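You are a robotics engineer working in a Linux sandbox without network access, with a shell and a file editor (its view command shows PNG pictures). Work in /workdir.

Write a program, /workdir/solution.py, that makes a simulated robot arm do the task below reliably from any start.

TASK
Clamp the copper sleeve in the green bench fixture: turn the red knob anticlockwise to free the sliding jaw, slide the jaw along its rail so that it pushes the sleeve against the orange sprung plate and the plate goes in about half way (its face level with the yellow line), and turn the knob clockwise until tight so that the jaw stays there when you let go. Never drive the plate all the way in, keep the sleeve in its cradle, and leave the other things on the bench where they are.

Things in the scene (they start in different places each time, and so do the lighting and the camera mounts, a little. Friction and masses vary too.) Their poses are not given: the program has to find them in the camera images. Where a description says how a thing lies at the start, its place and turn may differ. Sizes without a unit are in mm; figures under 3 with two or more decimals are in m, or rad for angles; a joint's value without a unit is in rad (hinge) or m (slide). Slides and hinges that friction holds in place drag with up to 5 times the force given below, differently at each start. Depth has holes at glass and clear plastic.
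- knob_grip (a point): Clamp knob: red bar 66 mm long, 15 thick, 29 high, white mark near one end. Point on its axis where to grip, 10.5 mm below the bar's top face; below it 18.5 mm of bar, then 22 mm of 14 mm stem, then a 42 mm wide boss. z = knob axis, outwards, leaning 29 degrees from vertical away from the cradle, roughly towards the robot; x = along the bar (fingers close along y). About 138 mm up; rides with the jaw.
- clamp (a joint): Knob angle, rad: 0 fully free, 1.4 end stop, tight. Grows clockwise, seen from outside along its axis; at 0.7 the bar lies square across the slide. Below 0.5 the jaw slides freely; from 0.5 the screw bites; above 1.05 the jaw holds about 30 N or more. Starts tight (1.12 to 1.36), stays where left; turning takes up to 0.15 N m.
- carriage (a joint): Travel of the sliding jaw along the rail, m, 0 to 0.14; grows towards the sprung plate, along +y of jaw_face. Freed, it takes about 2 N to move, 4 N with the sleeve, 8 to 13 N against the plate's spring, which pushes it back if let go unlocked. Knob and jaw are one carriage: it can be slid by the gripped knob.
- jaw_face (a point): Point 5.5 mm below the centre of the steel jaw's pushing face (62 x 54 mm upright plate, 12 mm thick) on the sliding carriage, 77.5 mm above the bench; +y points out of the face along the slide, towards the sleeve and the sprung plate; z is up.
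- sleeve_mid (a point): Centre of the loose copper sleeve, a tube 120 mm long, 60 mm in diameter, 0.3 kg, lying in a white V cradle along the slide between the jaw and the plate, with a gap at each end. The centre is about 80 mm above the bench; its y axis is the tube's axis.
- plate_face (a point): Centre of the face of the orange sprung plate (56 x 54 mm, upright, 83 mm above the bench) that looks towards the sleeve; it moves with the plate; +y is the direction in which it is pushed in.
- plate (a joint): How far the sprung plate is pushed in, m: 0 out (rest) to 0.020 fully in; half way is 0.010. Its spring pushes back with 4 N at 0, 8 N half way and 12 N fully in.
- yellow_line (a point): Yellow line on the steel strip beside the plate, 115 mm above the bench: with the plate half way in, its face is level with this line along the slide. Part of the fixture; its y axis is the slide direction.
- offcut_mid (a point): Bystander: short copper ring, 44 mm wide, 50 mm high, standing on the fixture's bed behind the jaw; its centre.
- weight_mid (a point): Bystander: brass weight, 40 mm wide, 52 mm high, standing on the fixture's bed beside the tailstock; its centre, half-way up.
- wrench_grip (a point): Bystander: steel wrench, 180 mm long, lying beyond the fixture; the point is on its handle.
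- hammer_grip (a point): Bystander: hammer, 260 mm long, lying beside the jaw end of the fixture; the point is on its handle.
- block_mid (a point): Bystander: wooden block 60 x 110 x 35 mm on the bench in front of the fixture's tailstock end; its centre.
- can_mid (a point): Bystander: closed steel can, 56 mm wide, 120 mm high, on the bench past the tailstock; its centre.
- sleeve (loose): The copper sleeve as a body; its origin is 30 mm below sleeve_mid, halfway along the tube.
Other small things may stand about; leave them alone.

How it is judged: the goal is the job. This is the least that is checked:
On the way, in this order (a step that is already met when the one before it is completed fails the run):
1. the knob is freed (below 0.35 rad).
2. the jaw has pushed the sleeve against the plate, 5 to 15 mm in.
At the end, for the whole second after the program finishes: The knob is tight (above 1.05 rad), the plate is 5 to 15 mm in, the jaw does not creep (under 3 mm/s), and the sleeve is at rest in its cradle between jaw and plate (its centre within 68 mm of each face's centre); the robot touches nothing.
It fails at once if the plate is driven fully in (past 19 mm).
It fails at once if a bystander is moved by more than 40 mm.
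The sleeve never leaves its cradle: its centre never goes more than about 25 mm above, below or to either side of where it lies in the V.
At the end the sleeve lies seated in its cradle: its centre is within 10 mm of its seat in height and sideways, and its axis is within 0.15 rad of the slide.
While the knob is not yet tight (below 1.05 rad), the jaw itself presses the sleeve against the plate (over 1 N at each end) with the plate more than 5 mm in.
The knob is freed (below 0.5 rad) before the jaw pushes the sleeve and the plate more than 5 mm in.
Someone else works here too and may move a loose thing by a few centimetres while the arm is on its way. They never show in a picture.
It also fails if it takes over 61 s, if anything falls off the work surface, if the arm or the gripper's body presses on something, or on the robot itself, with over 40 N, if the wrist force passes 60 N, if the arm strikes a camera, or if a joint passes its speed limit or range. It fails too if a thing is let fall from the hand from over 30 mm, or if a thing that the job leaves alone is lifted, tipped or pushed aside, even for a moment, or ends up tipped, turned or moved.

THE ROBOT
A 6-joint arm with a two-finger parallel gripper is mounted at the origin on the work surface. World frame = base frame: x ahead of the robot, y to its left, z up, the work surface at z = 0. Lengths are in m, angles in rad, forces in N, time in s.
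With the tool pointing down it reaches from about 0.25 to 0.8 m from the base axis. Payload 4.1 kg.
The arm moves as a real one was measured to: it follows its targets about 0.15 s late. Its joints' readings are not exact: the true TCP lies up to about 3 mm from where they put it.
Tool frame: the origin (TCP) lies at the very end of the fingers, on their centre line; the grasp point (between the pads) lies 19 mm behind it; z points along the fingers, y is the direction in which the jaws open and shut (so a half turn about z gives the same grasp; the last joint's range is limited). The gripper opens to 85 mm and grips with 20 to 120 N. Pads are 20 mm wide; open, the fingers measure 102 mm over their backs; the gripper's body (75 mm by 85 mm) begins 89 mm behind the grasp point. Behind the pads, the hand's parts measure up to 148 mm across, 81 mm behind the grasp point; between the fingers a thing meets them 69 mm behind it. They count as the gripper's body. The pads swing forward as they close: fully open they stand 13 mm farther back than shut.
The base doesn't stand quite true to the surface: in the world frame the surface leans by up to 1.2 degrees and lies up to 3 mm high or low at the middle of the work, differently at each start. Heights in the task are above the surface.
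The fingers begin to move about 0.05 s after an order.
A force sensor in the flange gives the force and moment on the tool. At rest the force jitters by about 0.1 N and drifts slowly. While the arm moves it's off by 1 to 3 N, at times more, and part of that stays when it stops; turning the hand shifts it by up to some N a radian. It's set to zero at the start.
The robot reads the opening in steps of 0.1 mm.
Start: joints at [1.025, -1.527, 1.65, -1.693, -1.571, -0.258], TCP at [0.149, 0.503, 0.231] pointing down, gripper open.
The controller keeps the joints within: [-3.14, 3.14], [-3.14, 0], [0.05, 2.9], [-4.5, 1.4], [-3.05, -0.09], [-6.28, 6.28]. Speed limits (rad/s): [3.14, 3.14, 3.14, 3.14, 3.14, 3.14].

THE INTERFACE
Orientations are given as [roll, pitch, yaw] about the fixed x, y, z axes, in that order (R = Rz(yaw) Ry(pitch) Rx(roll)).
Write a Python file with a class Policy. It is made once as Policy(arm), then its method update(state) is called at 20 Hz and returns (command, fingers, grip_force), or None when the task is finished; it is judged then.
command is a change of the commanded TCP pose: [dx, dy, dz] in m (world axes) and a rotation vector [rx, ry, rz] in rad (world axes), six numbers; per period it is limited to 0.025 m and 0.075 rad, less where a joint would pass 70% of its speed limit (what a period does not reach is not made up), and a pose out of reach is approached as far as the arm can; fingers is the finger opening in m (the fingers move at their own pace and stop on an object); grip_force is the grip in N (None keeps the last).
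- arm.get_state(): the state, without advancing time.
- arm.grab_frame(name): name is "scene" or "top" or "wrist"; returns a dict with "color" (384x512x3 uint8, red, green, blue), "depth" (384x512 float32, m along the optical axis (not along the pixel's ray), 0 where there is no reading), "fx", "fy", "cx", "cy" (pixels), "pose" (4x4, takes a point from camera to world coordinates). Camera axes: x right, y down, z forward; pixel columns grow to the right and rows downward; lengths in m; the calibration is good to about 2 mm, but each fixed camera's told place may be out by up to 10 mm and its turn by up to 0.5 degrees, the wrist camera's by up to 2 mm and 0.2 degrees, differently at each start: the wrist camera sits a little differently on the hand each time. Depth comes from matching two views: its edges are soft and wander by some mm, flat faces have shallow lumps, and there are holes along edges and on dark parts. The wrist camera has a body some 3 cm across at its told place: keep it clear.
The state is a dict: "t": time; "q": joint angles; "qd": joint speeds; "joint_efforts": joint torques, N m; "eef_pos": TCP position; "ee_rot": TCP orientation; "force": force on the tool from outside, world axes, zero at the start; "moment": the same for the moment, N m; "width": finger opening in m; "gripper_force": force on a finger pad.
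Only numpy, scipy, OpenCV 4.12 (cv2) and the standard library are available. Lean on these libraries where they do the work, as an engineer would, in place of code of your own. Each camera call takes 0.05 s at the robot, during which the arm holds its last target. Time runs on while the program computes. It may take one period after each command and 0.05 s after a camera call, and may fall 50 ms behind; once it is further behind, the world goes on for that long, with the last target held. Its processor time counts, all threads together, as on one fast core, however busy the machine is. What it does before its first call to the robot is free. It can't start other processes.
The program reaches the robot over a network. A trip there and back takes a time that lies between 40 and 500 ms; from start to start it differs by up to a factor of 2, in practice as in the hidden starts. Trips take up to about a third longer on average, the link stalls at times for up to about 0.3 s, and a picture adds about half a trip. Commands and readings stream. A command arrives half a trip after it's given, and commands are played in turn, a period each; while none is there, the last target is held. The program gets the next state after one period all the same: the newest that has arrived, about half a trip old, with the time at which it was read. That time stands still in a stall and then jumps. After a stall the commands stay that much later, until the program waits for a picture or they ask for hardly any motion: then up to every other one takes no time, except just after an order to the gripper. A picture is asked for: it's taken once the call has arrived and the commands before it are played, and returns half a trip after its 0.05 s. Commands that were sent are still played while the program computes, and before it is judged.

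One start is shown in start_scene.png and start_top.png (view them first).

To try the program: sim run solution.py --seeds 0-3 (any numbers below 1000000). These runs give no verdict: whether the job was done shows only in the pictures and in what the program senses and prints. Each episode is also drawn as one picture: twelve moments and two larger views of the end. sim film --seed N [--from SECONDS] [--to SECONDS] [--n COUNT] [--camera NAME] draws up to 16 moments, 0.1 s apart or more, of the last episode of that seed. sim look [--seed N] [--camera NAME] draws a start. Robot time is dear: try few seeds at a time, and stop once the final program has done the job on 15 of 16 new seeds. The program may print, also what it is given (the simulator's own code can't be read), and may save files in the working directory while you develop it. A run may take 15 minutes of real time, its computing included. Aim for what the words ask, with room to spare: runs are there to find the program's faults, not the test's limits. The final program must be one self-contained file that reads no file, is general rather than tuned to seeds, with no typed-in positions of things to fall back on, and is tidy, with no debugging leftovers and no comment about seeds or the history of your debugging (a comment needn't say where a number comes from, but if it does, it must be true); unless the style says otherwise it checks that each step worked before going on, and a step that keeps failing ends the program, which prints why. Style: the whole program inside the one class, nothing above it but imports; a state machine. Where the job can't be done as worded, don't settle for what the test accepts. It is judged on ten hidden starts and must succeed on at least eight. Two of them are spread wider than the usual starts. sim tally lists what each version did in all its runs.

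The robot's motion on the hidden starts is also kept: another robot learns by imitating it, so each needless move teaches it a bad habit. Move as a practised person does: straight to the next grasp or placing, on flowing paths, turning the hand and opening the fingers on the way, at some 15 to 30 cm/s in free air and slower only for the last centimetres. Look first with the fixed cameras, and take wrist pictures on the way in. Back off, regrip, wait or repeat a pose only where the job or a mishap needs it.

View /workdir/start_scene.png

View /workdir/start_top.png

```bash
cd /workdir; ls -la; sim --help; sim run --help; sim film --help; sim look --help; nproc; python3 -V
```

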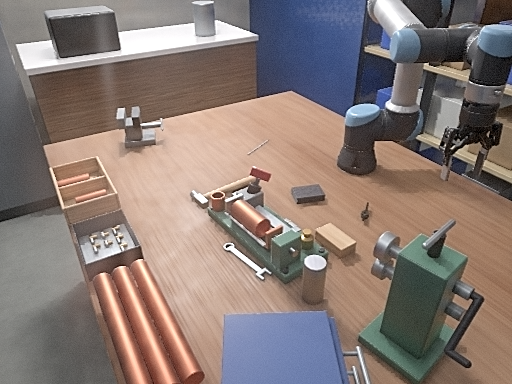

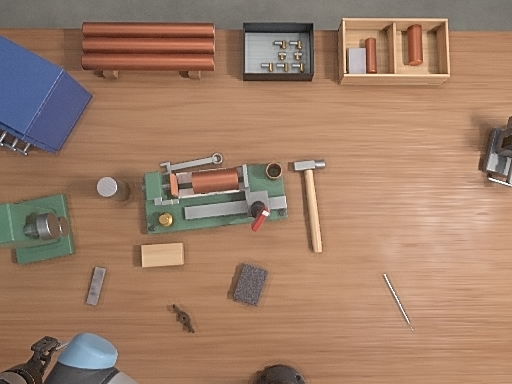

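```text
total 608
drwxr-xr-x  3 agent agent   4096 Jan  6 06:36 .
drwxr-xr-x 23 root  root    4096 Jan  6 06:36 ..
drwxr-xr-x  2 agent agent   4096 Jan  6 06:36 pics
-rw-r--r--  1 agent agent 334307 Jan  1  1970 start_scene.png
-rw-r--r--  1 agent agent 273894 Jan  1  1970 start_top.png
usage: sim [-h] {run,look,film,tally} ...

positional arguments:
  {run,look,film,tally}

options:
  -h, --help            show this help message and exit
usage: sim run [-h] [--seeds SEEDS] [--film] program

positional arguments:
  program

options:
  -h, --help     show this help message and exit
  --seeds SEEDS
  --film
usage: sim film [-h] [--seed SEED] [--from START] [--to STOP] [--n N]
                [--camera CAMERA]

options:
  -h, --help       show this help message and exit
  --seed SEED
  --from START
  --to STOP
  --n N
  --camera CAMERA
usage: sim look [-h] [--seed SEED] [--camera CAMERA]

options:
  -h, --help       show this help message and exit
  --seed SEED
  --camera CAMERA
4
Python 3.13.15
```

```bash
cd /workdir; mkdir -p data; cat > cap.py <<'E'
import numpy as np, pickle, time, os
class Policy:
    def __init__(s, arm):
        s.arm=arm
    def update(s, st):
        d={'state':st}
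        for n in ('top','scene','wrist'):
            d[n]=s.arm.grab_frame(n); print(n, s.arm.get_state()['t'])
        k=len(os.listdir('/workdir/data'))
        pickle.dump(d,open('/workdir/data/s%d.pkl'%k,'wb'))
        print(k,st)
        for n in ('top','scene','wrist'): print(n,{a:b for a,b in d[n].items() if a not in('color','depth')})
        return None
E
sim run cap.py --seeds 0-0; ls data pics; pip list 2>/dev/null
```

```text
seed 0: ran (2.0 s)
  peaks (forces smoothed over 0.04 s; joint_speed as a share of its limit): {'wrist_N': 0.02, 'joint_speed': 0.0}
  printed:
    top 0.175
    scene 0.4083
    wrist 0.6417
    0 {'t': 0.0, 'q': array([ 1.024896, -1.527108,  1.649616, -1.6932  , -1.5708  , -0.25812 ]), 'qd': array([ 0.00057461, -0.0004016 , -0.00052828, -0.00065498, -0.00096095,
           -0.00020929]), 'joint_efforts': array([ 2.27814103e-02, -2.52283666e+01, -2.29065927e+01, -2.54355116e+00,
           -1.28430461e-02,  1.71684376e-02]), 'eef_pos': array([0.14901181, 0.50338884, 0.23115494]), 'ee_rot': array([-3.14156957e+00,  1.01808248e-04,  1.28301600e+00]), 'force': array([0., 0., 0.]), 'moment': array([-4.26964389e-05, -6.00752536e-04,  3.63401457e-04]), 'gripper_force': 0.0, 'width': 0.085412}
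    top {'fx': 437.90421269128194, 'fy': 437.90421269128194, 'cx': 260.45295897918896, 'cy': 199.65149483801034, 'pose': array([[-0.01019638, -0.99680352,  0.07923867,  0.42804308],
           [-0.99990484,  0.01090028,  0.00845575,  0.04493799],
           [-0.00929244, -0.07914491, -0.99681981,  1.24601779],
           [ 0.        ,  0.        ,  0.        ,  1.        ]])}
    scene {'fx': 398.54739618559415, 'fy': 398.54739618559415, 'cx': 255.2401452009938, 'cy': 191.66363235022783, 'pose': array([[-0.88046387,  0.25665808, -0.39863518,  0.99687411],
           [ 0.47381038,  0.50637763, -0.72047583,  0.97321524],
           [ 0.016944  , -0.82323042, -0.56745447,  0.80936797],
           [ 0.        ,  0.        ,  0.        ,  1.        ]])}
    wrist {'fx': 345.6759742646541, 'fy': 345.6759742646541, 'cx': 256.37555472966017, 'cy': 195.43289710338712, 'pose': array([[ 9.58807366e-01, -2.74823115e-01, -7.18379468e-02,
             1.91837703e-01],
           [-2.84056797e-01, -9.28006294e-01, -2.41072718e-01,
             5.67855155e-01],
           [-4.13711666e-04,  2.51548354e-01, -9.67844644e-01,
             4.20000197e-01],
           [ 0.00000000e+00,  0.00000000e+00,  0.00000000e+00,
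             1.00000000e+00]])}
1 run
data:
s0.pkl

pics:
```

```bash
cd /workdir; sim run cap.py --seeds 1-7 | grep -E "^seed|top 0|wrist 0"; ls data pics; cat > v.py <<'E'
import pickle,cv2,numpy as np
ims=[]
for k in range(8):
    d=pickle.load(open(f'data/s{k}.pkl','rb'))
    ims.append(d['top']['color'][...,::-1])
cv2.imwrite('a.png',np.vstack([np.hstack(ims[:4]),np.hstack(ims[4:])]))
ims=[]
for k in range(8):
    d=pickle.load(open(f'data/s{k}.pkl','rb'))
    ims.append(d['scene']['color'][...,::-1])
cv2.imwrite('b.png',np.vstack([np.hstack(ims[:4]),np.hstack(ims[4:])]))
d=pickle.load(open(f'data/s0.pkl','rb'))
t=d['top']
c=cv2.resize(t['color'][130:290,110:340,::-1],None,fx=5,fy=5,interpolation=cv2.INTER_CUBIC)
z=t['depth'][130:290,110:340]
z=cv2.applyColorMap(np.clip((1.28-z)/0.2*255,0,255).astype('u1'),cv2.COLORMAP_TURBO)
cv2.imwrite('c.png',np.vstack([c,cv2.resize(z,None,fx=5,fy=5,interpolation=0)]))
cv2.imwrite('w.png',d['wrist']['color'][...,::-1])
E
python3 v.py
```

View /workdir/a.png

View /workdir/b.png

View /workdir/c.png

View /workdir/w.png

```text
seed 1: ran (1.87 s)
    top 0.15
    wrist 0.5167
seed 2: ran (1.9 s)
    top 0.15
    wrist 0.55
seed 3: ran (1.99 s)
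    top 0.175
    wrist 0.6333
seed 4: ran (1.85 s)
    top 0.1417
    wrist 0.5083
seed 5: ran (1.92 s)
    top 0.15
    wrist 0.5667
seed 6: ran (1.9 s)
    top 0.15
    wrist 0.55
seed 7: ran (1.89 s)
    top 0.15
    wrist 0.5417
data:
s0.pkl
s1.pkl
s2.pkl
s3.pkl
s4.pkl
s5.pkl
s6.pkl
s7.pkl

pics:
```

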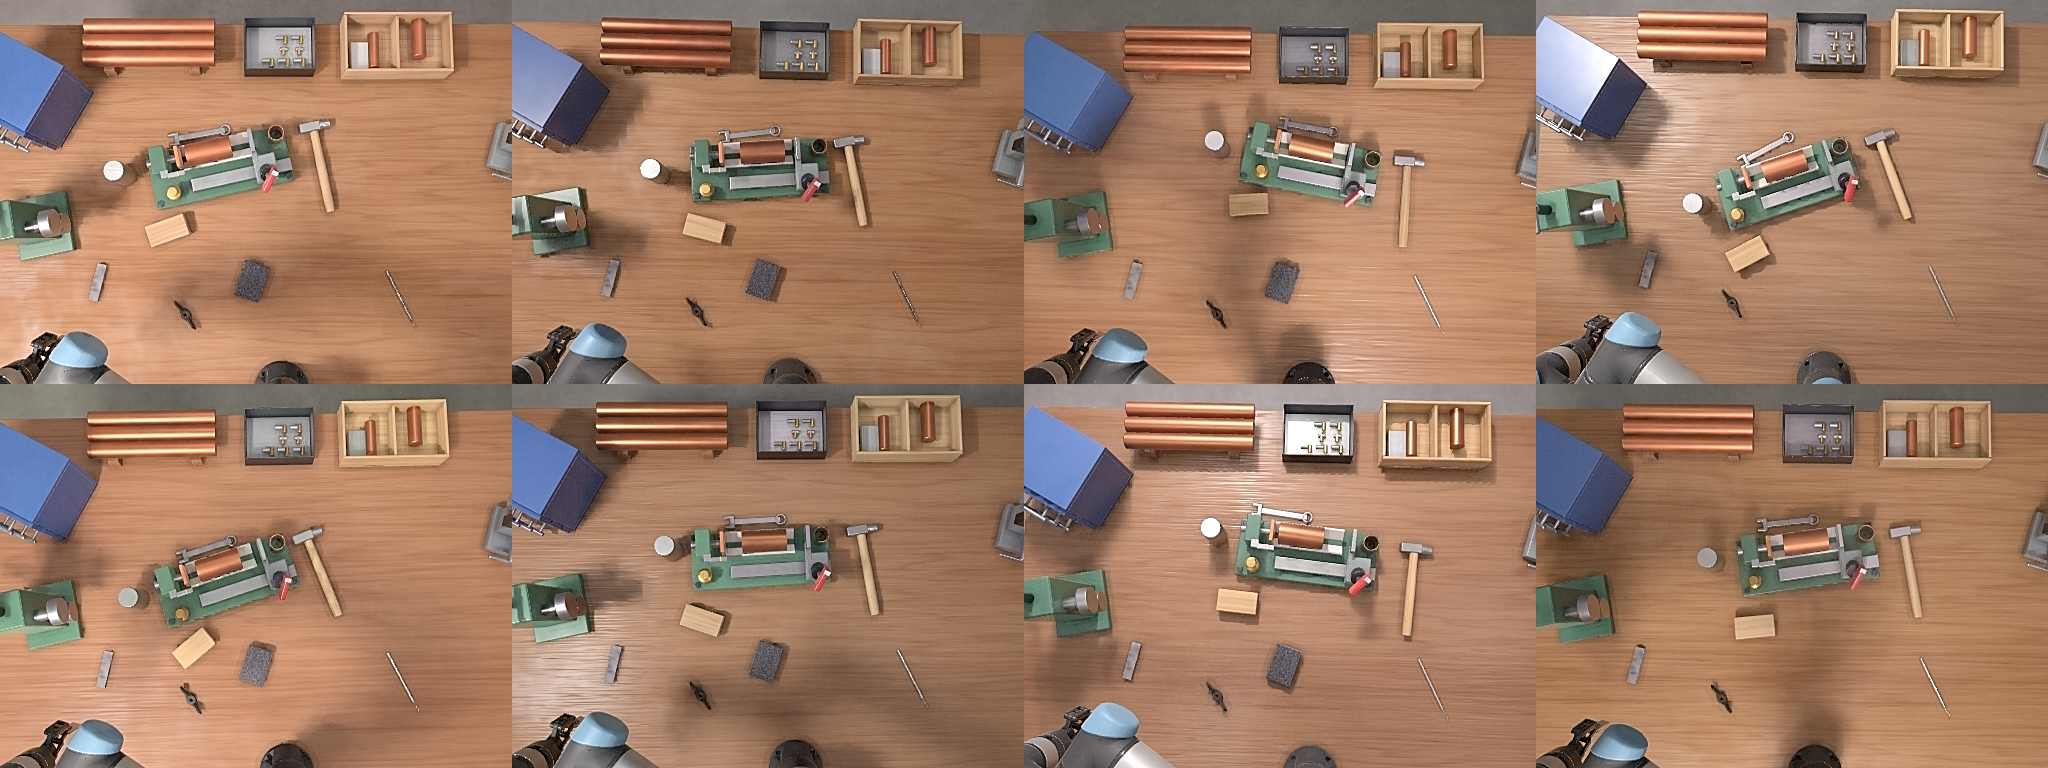

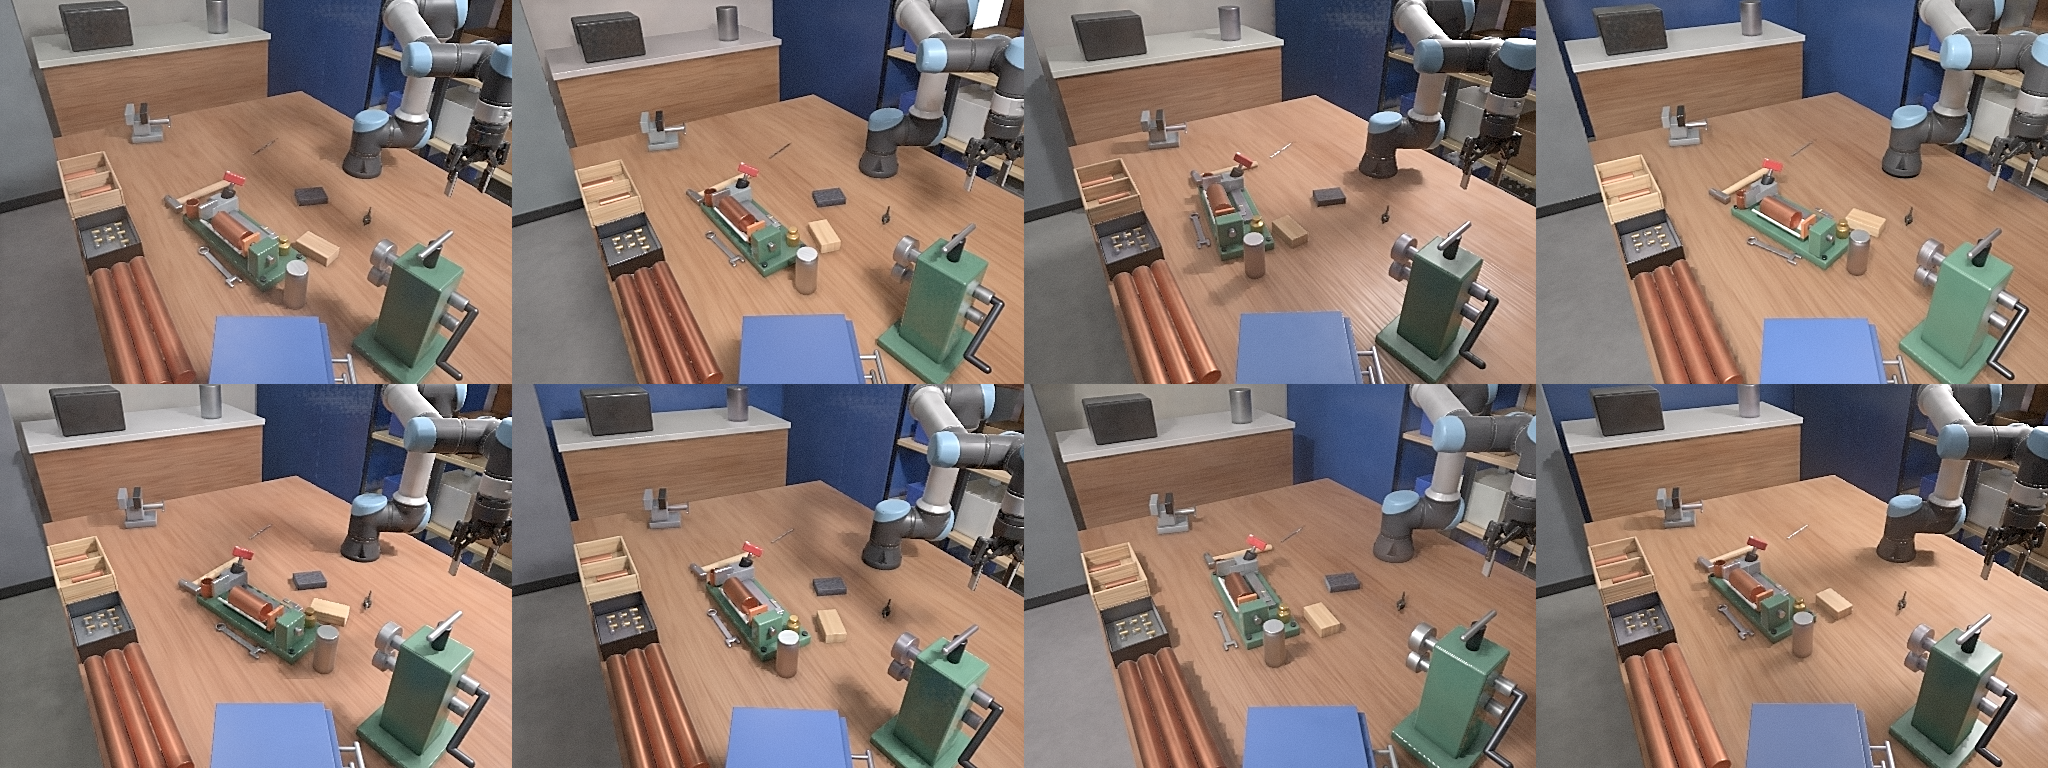

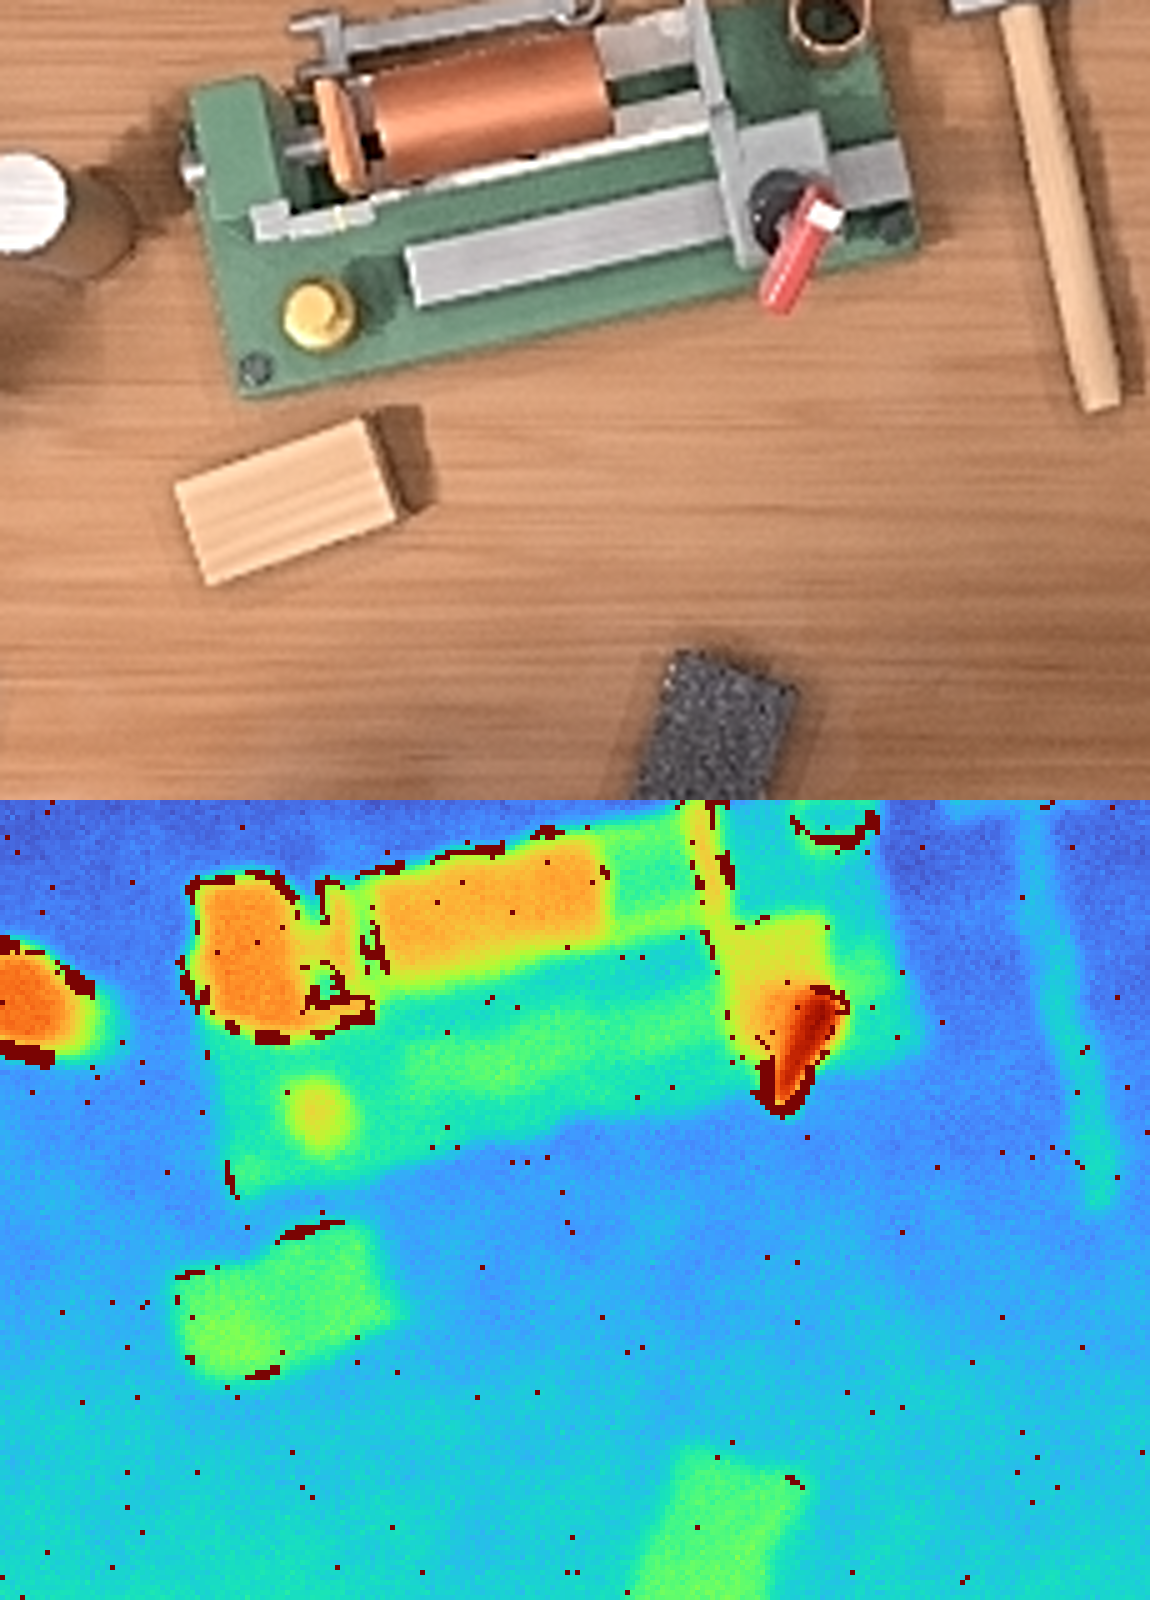

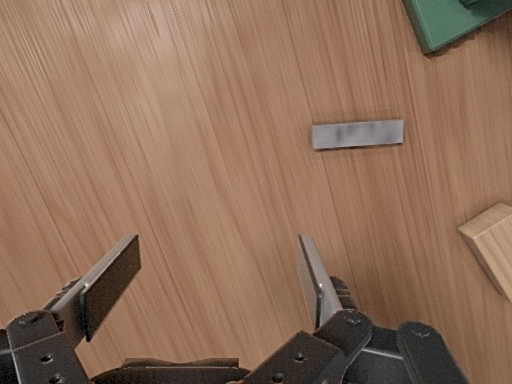

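```bash
cd /workdir; cat > lib.py <<'E'
import pickle,cv2,numpy as np
from scipy.spatial.transform import Rotation as Rot
np.set_printoptions(precision=4,suppress=True,linewidth=160)
def cloud(f):
    v,u=np.mgrid[:384,:512]; z=f['depth']
    p=np.dstack([(u-f['cx'])/f['fx']*z,(v-f['cy'])/f['fy']*z,z])
    P=p@f['pose'][:3,:3].T+f['pose'][:3,3]; P[z==0]=np.nan
    return P
E
cat > t1.py <<'E'
from lib import *
out=[]
for k in range(8):
    d=pickle.load(open(f'data/s{k}.pkl','rb'))
    for cam in('top','scene'):
        f=d[cam];P=cloud(f);hsv=cv2.cvtColor(f['color'],cv2.COLOR_RGB2HSV).astype(int)
        h,s,v=hsv.transpose(2,0,1)
        red=((h<4)|(h>170))&(s>90)&(v>60)
        n,l,st,c=cv2.connectedComponentsWithStats(red.astype('u1'))
        for i in range(1,n):
            if st[i,4]>25: print(k,cam,st[i,4],np.nanmedian(P[l==i],0),np.median(np.c_[(h[l==i]+90)%180-90,hsv[l==i][:,1:]],0))
        green=(h>40)&(h<95)&(s>40)&(v>30)
        if cam=='top':
            o=f['color'][...,::-1].copy();o[red]=(255,0,255);o[green]=(0,255,0);out.append(o)
            m=(abs(P[...,2])<.02)&(P[...,0]>.2)&(P[...,0]<.8)&(abs(P[...,1])<.4)
            Q=P[m];print('plane',np.linalg.lstsq(np.c_[Q[:,:2]-[.55,0],np.ones(len(Q))],Q[:,2])[0])
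cv2.imwrite('a.png',np.vstack([np.hstack(out[:4]),np.hstack(out[4:])]))
d=pickle.load(open(f'data/s0.pkl','rb'));s=d['state'];T=np.eye(4);T[:3,:3]=Rot.from_euler('xyz',s['ee_rot']).as_matrix();T[:3,3]=s['eef_pos']
print(np.linalg.inv(T)@d['wrist']['pose'])
E
python3 t1.py
```

View /workdir/a.png

```text
0 top 143 [0.5676 0.032  0.1454] [  1. 122. 225.]
plane [-0.0014  0.0129  0.0097]
0 scene 157 [0.5492 0.0292 0.1385] [  1. 142. 194.]
1 top 152 [ 0.5519 -0.0406  0.1446] [  1. 127. 170.]
plane [0.0082 0.0153 0.0073]
1 scene 132 [ 0.5364 -0.0332  0.1217] [  1.  131.5 210. ]
2 top 77 [ 0.5265 -0.0997  0.1416] [  1. 130. 126.]
plane [-0.0135 -0.0025  0.005 ]
2 scene 74 [ 0.5279 -0.1089  0.1426] [  3. 148. 132.]
3 top 185 [ 0.5262 -0.0597  0.1359] [  1. 141. 194.]
plane [0.0167 0.0011 0.0052]
3 scene 134 [ 0.5304 -0.0594  0.1294] [  1.  144.  224.5]
4 top 134 [0.5015 0.016  0.1227] [  1.  134.5 178. ]
plane [-0.0194  0.0102 -0.0078]
4 scene 144 [ 0.5084 -0.0028  0.1243] [  1.  149.5 178. ]
5 top 151 [ 0.512  -0.0666  0.1191] [  1. 131. 185.]
plane [ 0.0002  0.0169 -0.0092]
5 scene 139 [ 0.518  -0.0684  0.1371] [  1. 144. 208.]
6 top 206 [ 0.513  -0.1154  0.1278] [  0.  136.  212.5]
plane [0.0142 0.0143 0.0015]
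6 scene 137 [ 0.4973 -0.1126  0.1321] [  1. 133. 225.]
7 top 138 [ 0.5389 -0.1018  0.1359] [  2. 123. 142.]
plane [-0.0119 -0.0032  0.0014]
7 scene 101 [ 0.5481 -0.1027  0.1375] [  2. 145. 139.]
[[-0.0002 -0.9679 -0.2514  0.074 ]
 [ 1.     -0.0001 -0.0004  0.0228]
 [ 0.0004 -0.2514  0.9679 -0.1889]
 [ 0.      0.      0.      1.    ]]
```

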